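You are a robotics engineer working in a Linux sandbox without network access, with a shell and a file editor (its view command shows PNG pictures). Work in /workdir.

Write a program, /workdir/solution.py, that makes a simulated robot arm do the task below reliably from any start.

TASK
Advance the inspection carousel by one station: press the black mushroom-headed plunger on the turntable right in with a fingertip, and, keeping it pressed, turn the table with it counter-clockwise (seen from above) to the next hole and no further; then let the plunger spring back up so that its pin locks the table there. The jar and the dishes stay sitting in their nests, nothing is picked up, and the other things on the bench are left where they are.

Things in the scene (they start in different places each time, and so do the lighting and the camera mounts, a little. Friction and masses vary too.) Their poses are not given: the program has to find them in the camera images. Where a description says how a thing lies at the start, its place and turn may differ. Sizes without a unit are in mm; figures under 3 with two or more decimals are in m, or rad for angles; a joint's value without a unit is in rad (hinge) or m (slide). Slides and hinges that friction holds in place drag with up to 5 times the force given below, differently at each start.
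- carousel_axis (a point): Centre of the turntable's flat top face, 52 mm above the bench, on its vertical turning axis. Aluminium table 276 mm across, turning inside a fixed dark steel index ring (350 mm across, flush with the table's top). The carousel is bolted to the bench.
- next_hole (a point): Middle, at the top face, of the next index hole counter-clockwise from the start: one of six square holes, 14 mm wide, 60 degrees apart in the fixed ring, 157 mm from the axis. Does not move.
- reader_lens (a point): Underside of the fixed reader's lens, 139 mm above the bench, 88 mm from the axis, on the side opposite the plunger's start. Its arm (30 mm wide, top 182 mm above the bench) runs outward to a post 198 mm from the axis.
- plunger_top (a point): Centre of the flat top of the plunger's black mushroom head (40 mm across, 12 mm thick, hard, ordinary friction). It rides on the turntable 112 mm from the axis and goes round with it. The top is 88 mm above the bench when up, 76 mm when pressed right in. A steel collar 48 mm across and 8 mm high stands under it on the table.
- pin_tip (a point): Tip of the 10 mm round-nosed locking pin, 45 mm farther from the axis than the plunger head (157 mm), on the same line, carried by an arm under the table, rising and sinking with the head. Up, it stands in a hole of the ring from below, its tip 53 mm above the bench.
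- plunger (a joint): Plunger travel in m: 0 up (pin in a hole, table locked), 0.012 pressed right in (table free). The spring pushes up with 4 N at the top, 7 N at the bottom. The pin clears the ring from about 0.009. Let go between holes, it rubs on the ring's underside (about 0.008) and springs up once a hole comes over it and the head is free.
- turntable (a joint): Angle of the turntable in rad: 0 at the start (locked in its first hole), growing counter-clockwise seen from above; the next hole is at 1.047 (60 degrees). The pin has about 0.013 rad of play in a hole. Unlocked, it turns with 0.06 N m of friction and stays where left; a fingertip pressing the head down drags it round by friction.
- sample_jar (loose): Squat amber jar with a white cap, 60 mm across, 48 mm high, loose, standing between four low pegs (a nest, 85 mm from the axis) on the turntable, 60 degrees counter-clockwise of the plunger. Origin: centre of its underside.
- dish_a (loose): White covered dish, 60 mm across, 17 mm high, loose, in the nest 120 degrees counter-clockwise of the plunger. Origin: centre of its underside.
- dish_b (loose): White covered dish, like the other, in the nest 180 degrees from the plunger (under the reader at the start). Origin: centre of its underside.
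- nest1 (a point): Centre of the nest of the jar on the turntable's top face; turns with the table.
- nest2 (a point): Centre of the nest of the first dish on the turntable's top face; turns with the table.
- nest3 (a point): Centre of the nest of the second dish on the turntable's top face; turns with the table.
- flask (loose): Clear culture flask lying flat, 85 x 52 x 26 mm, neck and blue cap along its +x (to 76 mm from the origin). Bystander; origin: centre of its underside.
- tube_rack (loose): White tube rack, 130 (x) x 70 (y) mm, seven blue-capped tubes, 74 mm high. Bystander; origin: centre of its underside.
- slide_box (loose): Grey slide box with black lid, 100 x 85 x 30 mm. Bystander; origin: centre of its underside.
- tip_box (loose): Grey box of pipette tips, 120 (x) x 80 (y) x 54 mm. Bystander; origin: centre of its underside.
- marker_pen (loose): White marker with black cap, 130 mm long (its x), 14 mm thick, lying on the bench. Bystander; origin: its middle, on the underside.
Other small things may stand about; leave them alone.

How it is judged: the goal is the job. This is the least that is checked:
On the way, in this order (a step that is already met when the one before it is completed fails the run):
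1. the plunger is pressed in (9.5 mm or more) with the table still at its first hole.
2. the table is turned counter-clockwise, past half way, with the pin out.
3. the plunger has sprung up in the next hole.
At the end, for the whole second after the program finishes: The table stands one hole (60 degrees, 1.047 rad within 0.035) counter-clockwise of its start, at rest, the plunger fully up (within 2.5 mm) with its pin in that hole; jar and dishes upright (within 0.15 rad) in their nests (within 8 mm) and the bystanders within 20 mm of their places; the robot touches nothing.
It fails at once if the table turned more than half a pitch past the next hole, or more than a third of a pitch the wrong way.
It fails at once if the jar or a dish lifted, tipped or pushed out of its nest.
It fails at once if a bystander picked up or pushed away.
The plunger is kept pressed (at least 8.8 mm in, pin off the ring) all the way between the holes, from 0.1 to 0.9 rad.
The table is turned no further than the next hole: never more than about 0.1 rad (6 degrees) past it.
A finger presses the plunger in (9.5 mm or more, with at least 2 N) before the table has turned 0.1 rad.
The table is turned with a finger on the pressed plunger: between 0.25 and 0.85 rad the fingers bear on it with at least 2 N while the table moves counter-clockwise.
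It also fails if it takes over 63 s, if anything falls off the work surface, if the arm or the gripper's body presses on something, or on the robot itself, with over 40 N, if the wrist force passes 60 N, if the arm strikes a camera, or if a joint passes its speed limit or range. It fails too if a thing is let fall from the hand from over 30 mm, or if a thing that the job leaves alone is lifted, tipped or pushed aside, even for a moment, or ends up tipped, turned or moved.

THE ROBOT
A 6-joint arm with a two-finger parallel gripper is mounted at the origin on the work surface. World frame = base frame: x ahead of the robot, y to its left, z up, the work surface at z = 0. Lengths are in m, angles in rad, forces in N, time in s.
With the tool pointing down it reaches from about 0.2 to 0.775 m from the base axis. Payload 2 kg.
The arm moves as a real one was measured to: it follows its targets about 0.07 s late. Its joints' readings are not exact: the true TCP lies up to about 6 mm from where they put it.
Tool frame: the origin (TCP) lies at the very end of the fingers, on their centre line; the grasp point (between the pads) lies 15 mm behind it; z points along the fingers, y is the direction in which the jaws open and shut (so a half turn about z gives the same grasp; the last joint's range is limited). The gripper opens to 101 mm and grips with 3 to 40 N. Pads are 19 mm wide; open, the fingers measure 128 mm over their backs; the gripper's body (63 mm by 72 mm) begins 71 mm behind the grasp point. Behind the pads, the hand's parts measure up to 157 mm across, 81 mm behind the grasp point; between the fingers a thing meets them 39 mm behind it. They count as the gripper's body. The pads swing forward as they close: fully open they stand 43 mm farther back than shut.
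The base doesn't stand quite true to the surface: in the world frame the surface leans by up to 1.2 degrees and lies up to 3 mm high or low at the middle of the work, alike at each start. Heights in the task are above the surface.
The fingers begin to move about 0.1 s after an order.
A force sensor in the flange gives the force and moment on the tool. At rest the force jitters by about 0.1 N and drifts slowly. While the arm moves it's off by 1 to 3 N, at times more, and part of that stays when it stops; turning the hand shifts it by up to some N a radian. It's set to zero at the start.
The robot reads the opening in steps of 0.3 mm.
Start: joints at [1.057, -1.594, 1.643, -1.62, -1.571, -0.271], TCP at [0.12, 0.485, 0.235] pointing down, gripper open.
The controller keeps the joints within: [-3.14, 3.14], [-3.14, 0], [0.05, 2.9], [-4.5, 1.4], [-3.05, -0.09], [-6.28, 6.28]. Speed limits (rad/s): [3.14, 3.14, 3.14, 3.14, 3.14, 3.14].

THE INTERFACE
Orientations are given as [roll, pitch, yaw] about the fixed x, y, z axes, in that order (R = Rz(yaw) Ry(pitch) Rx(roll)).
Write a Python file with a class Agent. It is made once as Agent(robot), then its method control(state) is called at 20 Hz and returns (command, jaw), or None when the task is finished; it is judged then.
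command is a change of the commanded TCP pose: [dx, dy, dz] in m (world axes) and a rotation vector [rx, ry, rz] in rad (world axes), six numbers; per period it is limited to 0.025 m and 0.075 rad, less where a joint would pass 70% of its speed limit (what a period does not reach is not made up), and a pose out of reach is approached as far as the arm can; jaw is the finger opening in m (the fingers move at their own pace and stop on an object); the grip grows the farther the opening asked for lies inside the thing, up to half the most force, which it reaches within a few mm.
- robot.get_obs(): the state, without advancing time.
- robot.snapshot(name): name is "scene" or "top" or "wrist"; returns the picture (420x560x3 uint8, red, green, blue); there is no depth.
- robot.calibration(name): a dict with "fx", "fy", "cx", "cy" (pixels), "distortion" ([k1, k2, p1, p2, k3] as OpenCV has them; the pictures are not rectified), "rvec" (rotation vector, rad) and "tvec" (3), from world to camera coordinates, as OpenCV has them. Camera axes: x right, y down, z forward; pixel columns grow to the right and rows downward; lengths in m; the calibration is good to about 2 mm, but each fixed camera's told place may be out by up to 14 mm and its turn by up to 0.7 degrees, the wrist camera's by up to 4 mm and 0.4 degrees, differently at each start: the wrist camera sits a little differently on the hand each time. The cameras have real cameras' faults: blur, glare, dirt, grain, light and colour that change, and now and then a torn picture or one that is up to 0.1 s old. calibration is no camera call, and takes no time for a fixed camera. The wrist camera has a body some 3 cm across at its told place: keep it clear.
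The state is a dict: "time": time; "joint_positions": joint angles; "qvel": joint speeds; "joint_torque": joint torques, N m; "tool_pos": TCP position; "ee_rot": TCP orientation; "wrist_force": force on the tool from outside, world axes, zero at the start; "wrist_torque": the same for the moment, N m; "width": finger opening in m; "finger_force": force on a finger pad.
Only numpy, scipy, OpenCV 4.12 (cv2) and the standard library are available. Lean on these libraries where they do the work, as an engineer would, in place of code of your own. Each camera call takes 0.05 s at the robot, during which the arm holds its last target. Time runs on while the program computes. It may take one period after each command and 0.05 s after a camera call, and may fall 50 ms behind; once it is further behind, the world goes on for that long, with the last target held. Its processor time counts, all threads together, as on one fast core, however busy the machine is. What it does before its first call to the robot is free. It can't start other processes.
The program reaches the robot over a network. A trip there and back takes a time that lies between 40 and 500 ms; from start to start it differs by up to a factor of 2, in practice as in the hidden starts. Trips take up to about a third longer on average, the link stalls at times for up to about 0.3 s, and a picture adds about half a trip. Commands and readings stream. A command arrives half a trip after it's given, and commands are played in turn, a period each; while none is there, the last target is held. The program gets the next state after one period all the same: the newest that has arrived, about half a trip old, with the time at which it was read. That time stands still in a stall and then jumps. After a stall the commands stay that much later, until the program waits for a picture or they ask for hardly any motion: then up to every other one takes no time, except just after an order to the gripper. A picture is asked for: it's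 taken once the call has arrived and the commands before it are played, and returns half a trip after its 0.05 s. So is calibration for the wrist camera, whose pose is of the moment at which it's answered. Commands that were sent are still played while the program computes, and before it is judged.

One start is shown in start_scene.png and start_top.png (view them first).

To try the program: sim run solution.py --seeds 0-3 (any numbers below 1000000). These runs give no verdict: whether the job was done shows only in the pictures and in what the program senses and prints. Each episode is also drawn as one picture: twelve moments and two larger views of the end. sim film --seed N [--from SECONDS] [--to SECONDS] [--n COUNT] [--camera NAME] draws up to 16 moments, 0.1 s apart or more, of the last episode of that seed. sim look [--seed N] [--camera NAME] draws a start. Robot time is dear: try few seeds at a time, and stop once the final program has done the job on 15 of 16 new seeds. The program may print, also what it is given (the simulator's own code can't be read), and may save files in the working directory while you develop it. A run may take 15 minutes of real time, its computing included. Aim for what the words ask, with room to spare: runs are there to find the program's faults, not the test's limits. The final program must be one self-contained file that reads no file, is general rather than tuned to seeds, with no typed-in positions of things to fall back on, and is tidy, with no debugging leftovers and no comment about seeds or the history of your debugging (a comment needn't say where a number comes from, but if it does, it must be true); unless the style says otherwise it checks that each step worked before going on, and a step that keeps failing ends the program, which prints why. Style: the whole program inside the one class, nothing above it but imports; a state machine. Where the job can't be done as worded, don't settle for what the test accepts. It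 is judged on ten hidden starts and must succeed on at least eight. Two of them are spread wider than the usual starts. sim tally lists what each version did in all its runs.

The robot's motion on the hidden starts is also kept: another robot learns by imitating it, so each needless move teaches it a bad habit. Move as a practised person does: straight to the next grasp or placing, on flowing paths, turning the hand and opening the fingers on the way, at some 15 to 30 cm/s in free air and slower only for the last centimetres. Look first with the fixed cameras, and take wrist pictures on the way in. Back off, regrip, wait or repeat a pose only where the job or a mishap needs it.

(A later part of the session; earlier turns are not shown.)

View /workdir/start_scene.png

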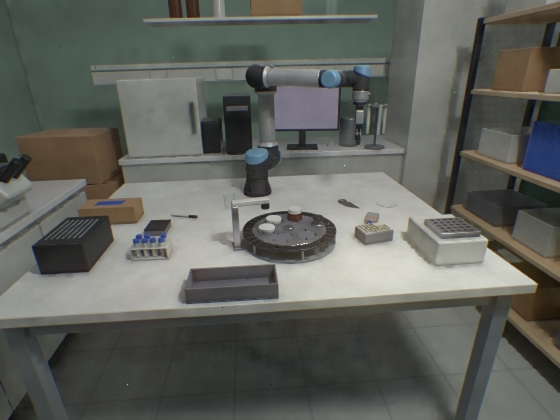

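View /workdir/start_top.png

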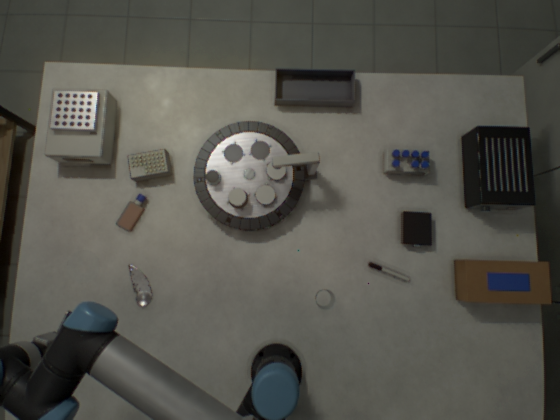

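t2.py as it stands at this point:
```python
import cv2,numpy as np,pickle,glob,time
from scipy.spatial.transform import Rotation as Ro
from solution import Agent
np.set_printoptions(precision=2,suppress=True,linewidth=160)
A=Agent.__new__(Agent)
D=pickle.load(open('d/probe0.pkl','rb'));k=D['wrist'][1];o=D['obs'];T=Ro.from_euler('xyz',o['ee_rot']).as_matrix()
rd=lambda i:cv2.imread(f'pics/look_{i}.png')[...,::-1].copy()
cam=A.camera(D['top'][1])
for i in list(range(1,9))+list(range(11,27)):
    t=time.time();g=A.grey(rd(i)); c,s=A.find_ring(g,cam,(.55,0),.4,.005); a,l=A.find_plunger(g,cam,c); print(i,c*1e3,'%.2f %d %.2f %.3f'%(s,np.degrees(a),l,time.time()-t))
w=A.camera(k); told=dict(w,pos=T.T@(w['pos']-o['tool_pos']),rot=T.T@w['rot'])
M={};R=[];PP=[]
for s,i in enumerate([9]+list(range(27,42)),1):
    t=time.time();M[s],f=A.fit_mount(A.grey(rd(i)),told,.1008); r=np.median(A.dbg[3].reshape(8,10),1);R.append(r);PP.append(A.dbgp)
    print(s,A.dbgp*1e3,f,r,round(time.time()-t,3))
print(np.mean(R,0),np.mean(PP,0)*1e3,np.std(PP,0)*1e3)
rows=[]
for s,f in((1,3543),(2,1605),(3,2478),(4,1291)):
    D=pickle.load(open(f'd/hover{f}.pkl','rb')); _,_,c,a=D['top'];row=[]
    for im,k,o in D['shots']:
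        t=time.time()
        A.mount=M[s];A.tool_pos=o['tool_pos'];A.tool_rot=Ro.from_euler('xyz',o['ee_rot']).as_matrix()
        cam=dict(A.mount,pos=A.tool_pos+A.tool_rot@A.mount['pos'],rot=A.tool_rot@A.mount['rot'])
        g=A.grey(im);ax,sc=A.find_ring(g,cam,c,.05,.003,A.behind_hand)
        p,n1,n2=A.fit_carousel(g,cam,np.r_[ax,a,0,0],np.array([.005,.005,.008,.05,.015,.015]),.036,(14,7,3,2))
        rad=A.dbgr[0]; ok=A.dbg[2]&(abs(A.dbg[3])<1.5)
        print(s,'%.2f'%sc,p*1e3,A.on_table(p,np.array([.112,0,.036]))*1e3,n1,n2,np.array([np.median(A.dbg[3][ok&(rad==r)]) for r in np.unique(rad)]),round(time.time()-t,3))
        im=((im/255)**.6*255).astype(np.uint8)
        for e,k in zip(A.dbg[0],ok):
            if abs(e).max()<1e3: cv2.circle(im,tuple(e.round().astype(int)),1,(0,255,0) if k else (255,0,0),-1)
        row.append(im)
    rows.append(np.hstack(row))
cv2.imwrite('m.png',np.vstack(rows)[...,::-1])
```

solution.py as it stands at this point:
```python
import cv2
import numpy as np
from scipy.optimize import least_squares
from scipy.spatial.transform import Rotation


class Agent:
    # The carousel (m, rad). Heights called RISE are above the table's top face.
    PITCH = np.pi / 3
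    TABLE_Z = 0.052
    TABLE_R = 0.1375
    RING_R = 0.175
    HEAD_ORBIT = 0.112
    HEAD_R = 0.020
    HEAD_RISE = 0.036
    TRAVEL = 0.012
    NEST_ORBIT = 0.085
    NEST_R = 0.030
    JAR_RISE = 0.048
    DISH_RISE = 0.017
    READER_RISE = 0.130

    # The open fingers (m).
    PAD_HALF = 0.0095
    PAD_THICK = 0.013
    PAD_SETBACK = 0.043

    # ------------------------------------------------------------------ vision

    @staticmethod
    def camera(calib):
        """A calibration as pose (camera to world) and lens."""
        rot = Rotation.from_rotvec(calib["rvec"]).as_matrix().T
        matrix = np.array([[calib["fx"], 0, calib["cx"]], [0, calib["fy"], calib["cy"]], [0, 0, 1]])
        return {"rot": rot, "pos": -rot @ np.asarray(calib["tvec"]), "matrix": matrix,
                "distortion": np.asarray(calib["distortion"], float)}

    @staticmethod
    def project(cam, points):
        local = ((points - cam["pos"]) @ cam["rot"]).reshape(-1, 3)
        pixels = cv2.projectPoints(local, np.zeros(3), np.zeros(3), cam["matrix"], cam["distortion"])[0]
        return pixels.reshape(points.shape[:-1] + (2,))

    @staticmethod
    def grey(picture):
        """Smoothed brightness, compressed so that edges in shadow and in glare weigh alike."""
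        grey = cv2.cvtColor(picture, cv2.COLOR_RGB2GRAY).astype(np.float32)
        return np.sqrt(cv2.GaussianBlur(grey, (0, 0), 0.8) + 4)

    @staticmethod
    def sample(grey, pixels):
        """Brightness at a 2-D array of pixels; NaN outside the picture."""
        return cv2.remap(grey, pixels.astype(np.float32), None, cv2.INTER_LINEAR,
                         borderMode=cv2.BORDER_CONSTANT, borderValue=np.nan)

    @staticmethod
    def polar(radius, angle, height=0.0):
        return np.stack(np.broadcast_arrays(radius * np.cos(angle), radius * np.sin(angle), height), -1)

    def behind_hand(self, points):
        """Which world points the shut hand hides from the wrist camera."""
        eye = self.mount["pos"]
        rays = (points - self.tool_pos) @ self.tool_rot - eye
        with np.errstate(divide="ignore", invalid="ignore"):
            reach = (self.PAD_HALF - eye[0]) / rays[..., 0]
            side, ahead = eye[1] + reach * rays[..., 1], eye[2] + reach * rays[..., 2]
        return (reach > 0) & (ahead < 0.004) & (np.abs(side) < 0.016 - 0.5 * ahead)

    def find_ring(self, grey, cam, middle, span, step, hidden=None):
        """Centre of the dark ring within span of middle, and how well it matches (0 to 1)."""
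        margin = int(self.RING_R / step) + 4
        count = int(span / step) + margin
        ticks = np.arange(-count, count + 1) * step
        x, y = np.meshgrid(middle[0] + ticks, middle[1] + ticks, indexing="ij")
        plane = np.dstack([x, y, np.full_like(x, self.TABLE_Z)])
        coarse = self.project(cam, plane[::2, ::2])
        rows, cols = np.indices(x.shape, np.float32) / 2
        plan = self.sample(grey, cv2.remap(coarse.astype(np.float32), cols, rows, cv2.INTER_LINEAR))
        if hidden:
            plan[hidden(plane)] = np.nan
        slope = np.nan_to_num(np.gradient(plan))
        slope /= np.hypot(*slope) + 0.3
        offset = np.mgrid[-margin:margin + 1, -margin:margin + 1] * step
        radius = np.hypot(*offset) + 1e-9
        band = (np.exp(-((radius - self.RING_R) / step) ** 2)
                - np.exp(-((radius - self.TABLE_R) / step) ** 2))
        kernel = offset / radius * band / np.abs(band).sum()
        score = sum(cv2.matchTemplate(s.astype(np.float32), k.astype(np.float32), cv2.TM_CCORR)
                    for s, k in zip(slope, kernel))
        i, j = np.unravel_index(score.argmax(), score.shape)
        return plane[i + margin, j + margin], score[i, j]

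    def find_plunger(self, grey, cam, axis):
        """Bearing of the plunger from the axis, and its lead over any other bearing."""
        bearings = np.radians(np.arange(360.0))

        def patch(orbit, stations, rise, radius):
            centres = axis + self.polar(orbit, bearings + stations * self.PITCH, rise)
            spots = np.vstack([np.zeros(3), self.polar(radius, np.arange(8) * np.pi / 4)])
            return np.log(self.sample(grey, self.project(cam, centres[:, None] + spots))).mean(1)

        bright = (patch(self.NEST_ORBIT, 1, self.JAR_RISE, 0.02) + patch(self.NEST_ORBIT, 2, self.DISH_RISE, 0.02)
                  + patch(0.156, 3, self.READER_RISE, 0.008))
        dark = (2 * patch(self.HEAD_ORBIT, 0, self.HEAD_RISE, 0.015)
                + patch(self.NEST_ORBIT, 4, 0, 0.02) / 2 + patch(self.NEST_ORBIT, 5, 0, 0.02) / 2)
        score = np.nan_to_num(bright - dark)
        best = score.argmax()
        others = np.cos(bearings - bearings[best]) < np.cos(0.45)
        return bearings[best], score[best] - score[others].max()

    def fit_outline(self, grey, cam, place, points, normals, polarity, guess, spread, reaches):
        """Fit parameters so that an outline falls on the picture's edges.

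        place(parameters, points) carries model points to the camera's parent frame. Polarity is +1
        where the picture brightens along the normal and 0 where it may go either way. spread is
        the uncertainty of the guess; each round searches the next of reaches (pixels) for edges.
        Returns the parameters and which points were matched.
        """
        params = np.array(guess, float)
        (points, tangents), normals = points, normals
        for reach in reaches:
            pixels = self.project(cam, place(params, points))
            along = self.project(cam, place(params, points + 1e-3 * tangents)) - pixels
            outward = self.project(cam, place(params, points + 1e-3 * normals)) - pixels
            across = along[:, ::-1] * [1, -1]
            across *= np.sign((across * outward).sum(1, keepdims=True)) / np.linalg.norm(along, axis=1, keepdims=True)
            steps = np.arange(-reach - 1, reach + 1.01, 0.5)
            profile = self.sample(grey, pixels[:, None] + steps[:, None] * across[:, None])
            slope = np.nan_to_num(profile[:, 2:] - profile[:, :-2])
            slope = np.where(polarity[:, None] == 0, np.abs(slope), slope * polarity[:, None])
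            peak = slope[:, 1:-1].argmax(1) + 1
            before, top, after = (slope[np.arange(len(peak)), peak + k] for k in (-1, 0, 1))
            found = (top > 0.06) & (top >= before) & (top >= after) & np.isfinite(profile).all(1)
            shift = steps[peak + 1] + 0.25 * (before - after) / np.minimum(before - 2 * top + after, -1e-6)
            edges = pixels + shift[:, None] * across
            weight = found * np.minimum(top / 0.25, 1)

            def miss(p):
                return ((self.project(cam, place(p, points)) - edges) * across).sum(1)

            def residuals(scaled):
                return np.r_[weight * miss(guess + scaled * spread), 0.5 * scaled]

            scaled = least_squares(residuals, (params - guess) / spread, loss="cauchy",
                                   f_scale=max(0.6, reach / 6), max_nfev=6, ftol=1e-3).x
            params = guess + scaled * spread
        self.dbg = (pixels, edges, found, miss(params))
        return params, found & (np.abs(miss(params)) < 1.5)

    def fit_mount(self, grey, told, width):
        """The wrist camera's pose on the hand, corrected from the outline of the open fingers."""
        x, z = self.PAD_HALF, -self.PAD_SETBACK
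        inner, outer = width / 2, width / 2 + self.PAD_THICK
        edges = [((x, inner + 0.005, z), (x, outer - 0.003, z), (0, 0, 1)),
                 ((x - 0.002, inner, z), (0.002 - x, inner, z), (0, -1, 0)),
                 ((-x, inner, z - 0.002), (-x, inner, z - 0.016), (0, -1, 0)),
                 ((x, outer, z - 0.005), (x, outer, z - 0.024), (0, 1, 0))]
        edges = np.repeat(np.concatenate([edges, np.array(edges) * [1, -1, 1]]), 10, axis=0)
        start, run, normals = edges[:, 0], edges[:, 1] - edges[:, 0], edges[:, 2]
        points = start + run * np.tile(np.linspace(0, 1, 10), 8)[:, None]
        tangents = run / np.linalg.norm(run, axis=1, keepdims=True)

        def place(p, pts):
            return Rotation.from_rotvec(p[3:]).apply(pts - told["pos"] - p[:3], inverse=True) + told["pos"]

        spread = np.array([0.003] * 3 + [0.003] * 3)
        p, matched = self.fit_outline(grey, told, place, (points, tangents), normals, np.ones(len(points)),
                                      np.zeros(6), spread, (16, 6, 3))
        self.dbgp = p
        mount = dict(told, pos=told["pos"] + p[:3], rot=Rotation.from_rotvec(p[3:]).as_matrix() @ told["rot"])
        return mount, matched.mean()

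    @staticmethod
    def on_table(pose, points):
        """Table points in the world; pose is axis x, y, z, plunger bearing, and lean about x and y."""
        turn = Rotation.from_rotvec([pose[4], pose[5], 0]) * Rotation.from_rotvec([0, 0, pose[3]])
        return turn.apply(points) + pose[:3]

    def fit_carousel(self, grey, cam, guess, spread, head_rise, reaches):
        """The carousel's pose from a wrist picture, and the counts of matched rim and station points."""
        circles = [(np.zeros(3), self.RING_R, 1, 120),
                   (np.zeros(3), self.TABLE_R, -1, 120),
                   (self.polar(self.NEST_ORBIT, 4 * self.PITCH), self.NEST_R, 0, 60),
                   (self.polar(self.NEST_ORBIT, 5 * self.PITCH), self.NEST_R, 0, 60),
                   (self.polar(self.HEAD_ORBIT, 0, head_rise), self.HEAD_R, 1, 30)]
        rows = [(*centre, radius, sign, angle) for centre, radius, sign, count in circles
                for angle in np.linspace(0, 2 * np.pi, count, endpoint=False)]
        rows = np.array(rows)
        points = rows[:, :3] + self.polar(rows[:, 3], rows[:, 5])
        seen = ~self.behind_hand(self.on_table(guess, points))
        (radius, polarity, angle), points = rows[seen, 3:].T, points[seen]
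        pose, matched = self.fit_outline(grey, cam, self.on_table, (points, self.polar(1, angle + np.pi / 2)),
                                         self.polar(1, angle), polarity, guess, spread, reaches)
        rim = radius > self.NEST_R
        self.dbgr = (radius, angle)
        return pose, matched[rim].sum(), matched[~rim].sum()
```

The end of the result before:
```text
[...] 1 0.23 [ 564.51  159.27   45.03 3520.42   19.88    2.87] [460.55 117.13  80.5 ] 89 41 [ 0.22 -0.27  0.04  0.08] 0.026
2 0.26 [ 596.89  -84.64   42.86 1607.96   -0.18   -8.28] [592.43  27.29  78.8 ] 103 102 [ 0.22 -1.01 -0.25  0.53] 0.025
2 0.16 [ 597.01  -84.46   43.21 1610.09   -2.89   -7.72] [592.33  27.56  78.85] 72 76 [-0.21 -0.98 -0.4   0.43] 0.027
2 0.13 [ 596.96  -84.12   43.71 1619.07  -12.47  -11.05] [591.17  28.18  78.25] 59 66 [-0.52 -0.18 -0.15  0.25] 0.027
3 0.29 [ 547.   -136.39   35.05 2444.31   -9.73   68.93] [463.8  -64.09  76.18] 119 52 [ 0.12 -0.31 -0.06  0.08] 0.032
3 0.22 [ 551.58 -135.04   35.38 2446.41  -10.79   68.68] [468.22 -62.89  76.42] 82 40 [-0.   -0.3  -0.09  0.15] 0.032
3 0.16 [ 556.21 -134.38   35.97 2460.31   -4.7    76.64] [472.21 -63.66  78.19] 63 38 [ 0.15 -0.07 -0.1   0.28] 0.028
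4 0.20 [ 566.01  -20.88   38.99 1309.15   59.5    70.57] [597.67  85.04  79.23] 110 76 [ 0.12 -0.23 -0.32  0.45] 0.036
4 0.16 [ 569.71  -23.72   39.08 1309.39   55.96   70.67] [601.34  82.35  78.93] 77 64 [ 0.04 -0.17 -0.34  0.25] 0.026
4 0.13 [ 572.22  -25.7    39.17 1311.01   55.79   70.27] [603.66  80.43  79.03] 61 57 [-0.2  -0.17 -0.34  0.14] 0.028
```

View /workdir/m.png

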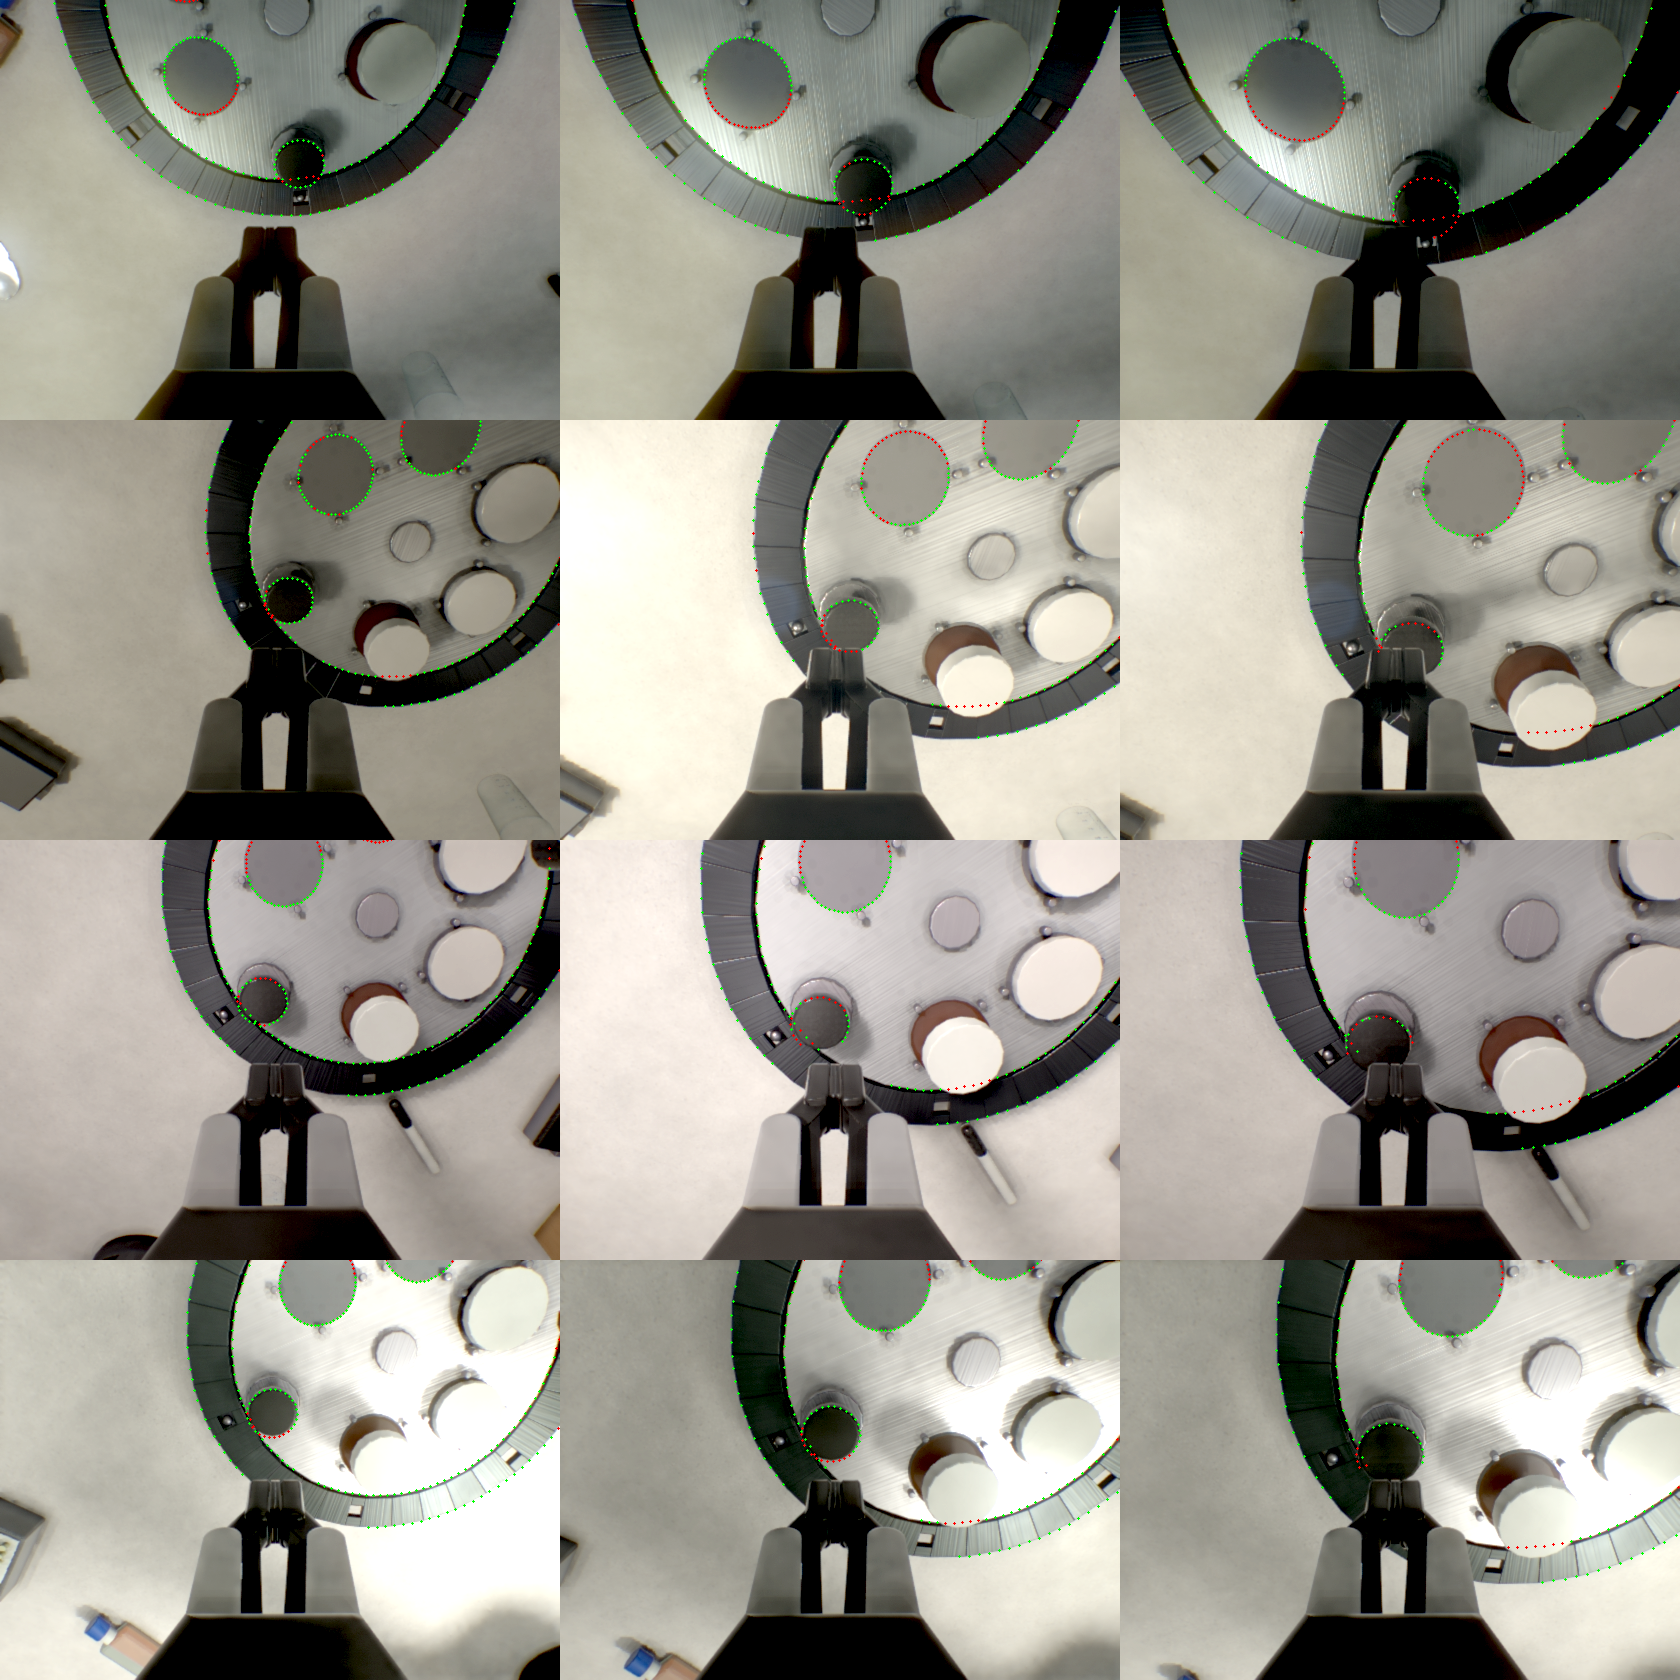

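```bash
cd /workdir; python3 - <<'E'
s=open('solution.py').read()
s=s.replace('''            scaled = least_squares(residuals, (params - guess) / spread, loss="cauchy",
                                   f_scale=max(0.6, reach / 6), max_nfev=6, ftol=1e-3).x
            params = guess + scaled * spread
''','''            for _ in range(3):
                weight = strength / np.hypot(1, miss(params) / max(0.7, reach / 4))
                params = guess + spread * least_squares(residuals, (params - guess) / spread, max_nfev=3).x
''').replace("weight = found * np.minimum(top / 0.25, 1)","strength = found * np.minimum(top / 0.25, 1)").replace("0.5 * scaled]","scaled]")
s=s.replace("profile = self.sample(grey, pixels[:, None] + steps[:, None] * across[:, None])\n            slope = np.nan_to_num(profile[:, 2:] - profile[:, :-2])",
"profile = self.sample(grey, pixels[:, None] + steps[:, None] * across[:, None])**self.G\n            slope = np.nan_to_num((profile[:, 2:] - profile[:, :-2])/(self.G*profile.mean(1,keepdims=True)**(1-1/self.G)))")
open('solution.py','w').write(s)
s=open('t2.py').read()
s=s.replace("A=Agent.__new__(Agent)","import sys\nA=Agent.__new__(Agent);A.G=float(sys.argv[1]);A.PAD_THICK=float(sys.argv[2])").replace("for i in list(range(1,9))+list(range(11,27))","for i in []")
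open('t2.py','w').write(s)
E
for g in 1 2 4; do echo G $g; OMP_NUM_THREADS=1 python3 t2.py $g .0125; done
```

```text
G 1
1 [ 2.56  1.71  2.08 -1.23 -0.13  1.18] 1.0 [-0.16  0.17  0.86  0.87 -0.01  0.14  0.89  0.56] 0.033
2 [ 4.09 -1.31  1.17  1.   -0.08 -1.02] 0.8125 [-0.25  0.57  1.13  1.17 -0.26  0.17  1.68  0.72] 0.027
3 [ 0.44 -0.82  3.44  0.05 -0.25  0.17] 0.8875 [-0.1   0.24  1.69  1.26 -0.21  0.17  1.41  1.33] 0.026
4 [ 0.9  -0.99 -1.39 -0.59 -0.71  1.23] 0.85 [-0.16  0.24  1.75  1.41 -0.06  0.11  1.28  0.82] 0.027
5 [-1.38 -1.82 -0.22  1.62 -0.87 -1.98] 0.9 [-0.02  0.23  1.25  1.15 -0.26  0.23  1.59  1.14] 0.025
6 [ 0.76 -2.01  4.33  0.05 -0.22  0.65] 0.875 [-0.18  0.36  1.83  0.87 -0.18  0.23  0.92  0.83] 0.028
7 [ 1.    0.21  2.73 -1.15 -0.27  1.49] 0.925 [-0.15  0.16  1.27  1.5  -0.04  0.23  1.35  1.23] 0.027
8 [ 1.84  0.49  2.37  0.78 -0.12 -1.9 ] 0.8875 [ 0.11 -0.02  0.6   0.22 -0.28  0.29  1.64  0.87] 0.027
9 [ 0.6  -2.61  2.7   0.14 -0.31  0.3 ] 0.8875 [-0.08  0.17  0.85  1.77 -0.13  0.23  1.26  0.87] 0.027
10 [ 3.77  1.67  0.04 -1.27 -0.23  1.35] 1.0 [-0.19  0.26  1.35  0.84 -0.03  0.19  1.19  0.95] 0.026
11 [ 4.5  -2.12  0.7   2.07 -0.03 -2.33] 0.9875 [ 0.04  0.14  1.37  1.11 -0.27  0.11  1.34  0.61] 0.028
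12 [-0.72 -0.46  3.75  0.49 -0.37 -0.75] 0.875 [-0.07  0.27  1.29  0.9  -0.19  0.43  1.9   1.  ] 0.025
13 [ 0.9  -2.87  3.26  1.17 -0.3  -0.94] 0.875 [-0.03  0.23  1.01  1.21 -0.21  0.18  1.55  0.72] 0.026
14 [ 2.55 -1.61  2.6  -0.17 -0.1   0.74] 0.8875 [-0.13  0.2   1.22  1.24 -0.08  0.22  1.55  1.2 ] 0.027
15 [ 0.1   2.75  3.99 -0.49 -0.35 -0.31] 0.875 [-0.1   0.19  0.96  0.93 -0.15  0.34  1.81  1.11] 0.027
16 [ 2.9  -0.24  3.8   1.27 -0.01 -1.86] 0.875 [-0.02  0.2   0.99  0.89 -0.27  0.28  1.99  0.85] 0.027
[-0.09  0.23  1.21  1.08 -0.16  0.22  1.46  0.92] [ 1.55 -0.63  2.21  0.23 -0.27 -0.25] [1.65 1.59 1.64 1.   0.23 1.28]
1 0.33 [ 564.49  159.65   45.16 3523.86   19.36    3.31] [460.69 117.17  80.69] 121 64 [ 0.4  -0.43 -0.25  0.23] 0.05
1 0.28 [ 564.78  159.66   45.24 3524.05   18.36    4.84] [461.05 117.2   80.97] 106 55 [ 0.3  -0.39 -0.12  0.29] 0.048
1 0.23 [ 564.78  159.55   45.32 3522.04   19.58    3.43] [460.91 117.26  80.86] 90 39 [ 0.39 -0.21  0.01  0.08] 0.044
2 0.26 [ 597.49  -84.82   43.4  1608.41    0.5    -8.69] [592.96  27.08  79.41] 104 105 [ 0.23 -1.02 -0.26  0.49] 0.043
2 0.17 [ 597.57  -84.66   43.74 1609.99   -1.67   -8.19] [592.88  27.31  79.52] 73 77 [-0.2  -0.99 -0.4   0.42] 0.042
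2 0.13 [ 597.48  -84.37   44.06 1617.61  -10.44  -10.61] [591.86  27.88  78.83] 59 69 [-0.78 -0.32 -0.14  0.19] 0.042
3 0.28 [ 566.68 -130.07   39.98 2451.24   13.16  -15.91] [479.75 -59.22  75.54] 119 54 [ 0.15 -0.55 -0.07  0.12] 0.044
3 0.20 [ 566.57 -130.26   40.3  2450.6    13.26  -16.52] [479.67 -59.36  75.82] 84 39 [ 0.29 -0.33 -0.18  0.25] 0.043
3 0.15 [ 567.7  -130.52   41.28 2462.56   18.57  -12.89] [480.08 -60.85  77.45] 68 37 [ 0.88 -0.24 -0.06  0.15] 0.042
4 0.21 [ 580.9   -32.2    42.77 1309.42    4.77    0.31] [609.86  75.83  79.28] 114 77 [ 0.24 -0.25 -0.34  0.44] 0.043
4 0.17 [ 581.09  -32.37   43.08 1310.24    1.81    0.34] [609.95  75.79  79.27] 81 64 [ 0.07 -0.17 -0.31  0.18] 0.043
4 0.14 [ 581.13  -32.41   43.29 1311.37    1.29    0.3 ] [609.87  75.8   79.42] 62 59 [-0.24 -0.2  -0.34  0.15] 0.042
G 2
1 [ 2.59  1.73  1.75 -1.11  0.14  1.05] 1.0 [-0.1   0.03  0.29  0.26  0.09  0.06  0.48  0.24] 0.025
2 [ 3.98 -1.3   0.92  0.77 -0.03 -0.69] 0.95 [-0.06  0.27  0.48  0.92 -0.11  0.07  1.32  0.43] 0.024
3 [ 0.49 -0.79  2.96 -0.56 -0.35  0.99] 1.0 [-0.2   0.26  0.77  0.75 -0.06  0.21  0.92  0.72] 0.023
4 [ 0.78 -1.02 -1.76 -0.82 -0.59  1.84] 0.9875 [-0.18  0.17  1.18  1.3   0.04  0.04  0.55  0.4 ] 0.023
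5 [-1.35 -1.82 -0.78  1.91 -0.92 -2.25] 1.0 [ 0.    0.15  0.71  0.58 -0.21  0.13  0.83  0.53] 0.024
6 [ 0.74 -2.01  3.91 -0.52 -0.03  1.63] 0.9875 [-0.15  0.13  1.29  0.49  0.05  0.06  0.46  0.28] 0.025
7 [ 1.02  0.25  2.22 -1.25 -0.33  1.88] 1.0 [-0.21  0.22  0.74  1.02 -0.01  0.17  0.6   0.66] 0.024
8 [ 1.87  0.5   2.1   1.37  0.04 -2.72] 1.0 [ 0.17 -0.02  0.25  0.1  -0.19  0.08  1.18  0.52] 0.024
9 [ 0.72 -2.59  2.31  0.79 -0.34 -0.26] 1.0 [-0.08  0.28  0.63  1.2  -0.08  0.09  0.61  0.46] 0.024
10 [ 3.76  1.62 -0.5  -1.42 -0.15  1.52] 1.0 [-0.13  0.14  0.52  0.49  0.03  0.17  0.51  0.37] 0.023
11 [ 4.42 -2.08  0.34  2.8   0.13 -2.69] 1.0 [ 0.05  0.13  1.09  0.76 -0.1  -0.04  0.74  0.22] 0.025
12 [-0.61 -0.49  3.17  0.14 -0.09 -0.69] 0.8875 [ 0.04  0.04  0.43  0.18 -0.1   0.15  1.68  0.37] 0.023
13 [ 0.94 -2.78  2.84  1.53 -0.33 -1.16] 1.0 [-0.04  0.2   0.55  0.53 -0.13  0.17  1.    0.47] 0.024
14 [ 2.65 -1.61  2.09 -0.06 -0.07  0.28] 1.0 [-0.04  0.15  0.8   0.4  -0.08  0.14  1.15  0.65] 0.024
15 [ 0.1   2.74  3.59 -0.66 -0.21 -0.52] 0.9875 [-0.02  0.09  0.64  0.34 -0.13  0.31  1.3   0.66] 0.024
16 [ 2.9  -0.24  3.34  1.28  0.2  -1.89] 0.8875 [ 0.1   0.01  0.48  0.27 -0.13  0.12  1.63  0.29] 0.024
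[-0.05  0.14  0.68  0.6  -0.07  0.12  0.94  0.45] [ 1.56 -0.62  1.78  0.26 -0.18 -0.23] [1.62 1.58 1.63 1.23 0.28 1.56]
1 0.34 [ 564.79  160.02   45.16 3526.     13.88    7.53] [461.24 117.51  81.35] 120 60 [ 0.26 -0.45  0.04  0.03] 0.044
1 0.28 [ 565.12  160.04   45.34 3526.68   13.28    8.67] [461.64 117.49  81.68] 106 54 [ 0.15 -0.37  0.12  0.  ] 0.044
1 0.24 [ 565.26  160.32   45.19 3528.07   10.3    10.49] [461.9  117.73  81.84] 90 40 [ 0.54 -0.21  0.12 -0.08] 0.043
2 0.27 [ 597.22  -85.06   43.38 1606.59    4.59   -7.27] [592.95  26.7   79.86] 107 85 [ 0.2  -0.83  0.07 -0.04] 0.043
2 0.17 [ 597.29  -84.8    43.78 1607.02    3.03   -6.91] [592.98  27.02  80.09] 76 70 [-0.07 -0.95  0.02  0.14] 0.042
2 0.13 [ 597.23  -84.61   43.92 1609.02    1.22   -7.03] [592.69  27.27  80.03] 60 56 [-0.26 -0.46  0.12 -0.  ] 0.041
3 0.28 [ 567.75 -129.65   39.8  2464.25    4.41   -0.23] [480.47 -59.62  76.09] 120 52 [ 0.39 -0.62  0.09 -0.08] 0.044
3 0.21 [ 567.15 -130.1    39.96 2458.11    8.51   -5.04] [480.13 -59.67  76.12] 85 42 [ 0.63 -0.26  0.07 -0.05] 0.043
3 0.15 [ 568.24 -130.7    41.69 2468.93   19.39   -5.51] [480.44 -61.62  78.55] 69 37 [ 0.34 -0.3   0.23 -0.12] 0.041
4 0.21 [ 580.67  -32.2    42.69 1308.44    6.81    0.75] [609.75  75.72  79.4 ] 114 80 [ 0.17 -0.38 -0.09  0.07] 0.043
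4 0.17 [ 580.86  -32.29   43.03 1308.2     6.87    1.1 ] [609.97  75.62  79.74] 81 63 [ 0.12 -0.33 -0.02 -0.02] 0.042
4 0.14 [ 580.83  -32.32   43.35 1308.56    6.58    0.29] [609.88  75.61  80.05] 63 58 [-0.38 -0.34 -0.09 -0.  ] 0.042
G 4
1 [ 2.52  1.73  1.32 -1.32  0.86  1.09] 1.0 [ 0.03 -0.19 -0.25 -0.35  0.18 -0.12 -0.08 -0.16] 0.027
2 [ 3.99 -1.23  0.3   1.35  0.44 -1.45] 0.975 [ 0.23  0.23  0.14  0.29  0.04 -0.26  0.65  0.1 ] 0.024
3 [ 0.51 -0.81  2.33 -0.29  0.14  0.38] 1.0 [ 0.01 -0.01  0.24  0.06  0.02  0.05  0.34  0.12] 0.024
4 [ 0.74 -0.95 -2.19 -0.36 -0.22  2.  ] 1.0 [-0.13  0.07  1.    0.7   0.17 -0.11 -0.01 -0.14] 0.024
5 [-1.37 -1.81 -1.5   1.89 -0.39 -2.21] 1.0 [ 0.11  0.03 -0.1  -0.04 -0.08 -0.09  0.04 -0.05] 0.024
6 [ 0.64 -2.04  3.47 -1.01  0.71  2.15] 1.0 [ 0.1  -0.4   0.88  0.07  0.24 -0.17 -0.06 -0.26] 0.025
7 [ 1.09  0.3   1.55 -0.91  0.37  1.75] 0.9875 [-0.08 -0.05  0.2   0.11  0.12 -0.06 -0.03 -0.07] 0.026
8 [ 1.82  0.43  1.69  2.55  0.42 -4.3 ] 1.0 [ 0.36 -0.2   0.07 -0.13 -0.09 -0.15  0.61  0.14] 0.026
9 [ 0.79 -2.46  1.82  1.88 -0.05 -0.53] 1.0 [-0.09  0.35  0.27  0.5   0.05 -0.11  0.04 -0.12] 0.024
10 [ 3.71  1.61 -1.12 -1.52  0.7   1.42] 1.0 [-0.02 -0.1  -0.03 -0.03  0.15 -0.09 -0.15 -0.15] 0.026
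11 [ 4.3  -2.03 -0.15  2.74  0.57 -2.31] 1.0 [ 0.17 -0.11  0.39  0.19  0.01 -0.21 -0.01 -0.19] 0.025
12 [-0.72 -0.46  2.71  0.52  0.39 -1.22] 1.0 [ 0.17 -0.13 -0.14 -0.42  0.09 -0.34  1.08  0.08] 0.023
13 [ 0.87 -2.75  2.32  1.64  0.28 -1.06] 1.0 [ 0.09 -0.03  0.03 -0.04  0.05 -0.13  0.15 -0.01] 0.025
14 [ 2.55 -1.58  1.59 -0.03  0.38  0.41] 1.0 [ 0.03 -0.08  0.04 -0.06  0.16 -0.26  0.71  0.13] 0.023
15 [-0.03  2.74  3.04 -0.21  0.42 -0.95] 1.0 [ 0.07 -0.08  0.   -0.12  0.07 -0.13  0.75  0.2 ] 0.024
16 [ 2.71 -0.18  2.93  1.16  0.72 -1.75] 1.0 [ 0.17 -0.06 -0.12 -0.3   0.11 -0.37  0.89  0.04] 0.024
[ 0.08 -0.05  0.16  0.03  0.08 -0.16  0.31 -0.02] [ 1.51 -0.59  1.26  0.5   0.36 -0.41] [1.61 1.56 1.66 1.35 0.33 1.77]
1 0.34 [ 565.48  160.51   45.81 3530.87    6.52   13.09] [462.33 117.77  82.89] 119 53 [ 0.23 -0.41  0.51 -0.12] 0.045
1 0.29 [ 565.73  160.81   45.79 3533.32    4.08   13.7 ] [462.71 117.9   83.03] 106 51 [ 0.57 -0.36  0.46 -0.2 ] 0.045
1 0.24 [ 565.9   161.22   45.29 3534.75   -0.48   17.94] [463.11 118.33  83.16] 91 39 [-0.04 -0.11  0.36 -0.33] 0.045
2 0.27 [ 597.41  -85.26   44.17 1603.92   13.39   -7.68] [593.42  26.19  81.63] 107 78 [-0.11 -0.6   0.52 -0.39] 0.044
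2 0.17 [ 597.46  -85.12   44.31 1602.5    12.64   -6.32] [593.68  26.36  81.7 ] 75 70 [ 0.14 -0.45  0.36 -0.18] 0.042
2 0.14 [ 597.57  -85.     44.34 1600.11   13.78   -4.55] [594.12  26.45  81.86] 60 60 [ 0.41 -0.25  0.42 -0.2 ] 0.042
3 0.28 [ 568.95 -128.8    40.1  2476.4    -2.25   13.21] [481.31 -59.59  77.11] 116 49 [-0.14 -0.19  0.41 -0.42] 0.044
3 0.21 [ 568.06 -129.44   40.   2468.42    4.24    7.  ] [480.75 -59.76  76.91] 85 43 [ 0.36 -0.44  0.57 -0.35] 0.045
3 0.16 [ 568.47 -130.95   42.3  2468.88   25.22    0.37] [480.89 -62.09  80.08] 64 35 [-0.22 -0.25  0.7  -0.33] 0.043
4 0.21 [ 580.61  -32.19   42.61 1306.58    9.73    0.69] [609.88  75.56  79.64] 112 77 [ 0.01 -0.53  0.27 -0.25] 0.044
4 0.18 [ 580.73  -32.31   42.75 1304.41   13.84    1.9 ] [610.29  75.23  80.19] 81 67 [ 0.23 -0.62  0.26 -0.4 ] 0.043
4 0.14 [ 580.68  -32.74   43.66 1297.25   17.92   -3.87] [610.79  74.43  81.7 ] 64 51 [ 0.57 -0.38  0.18 -0.18] 0.043
```

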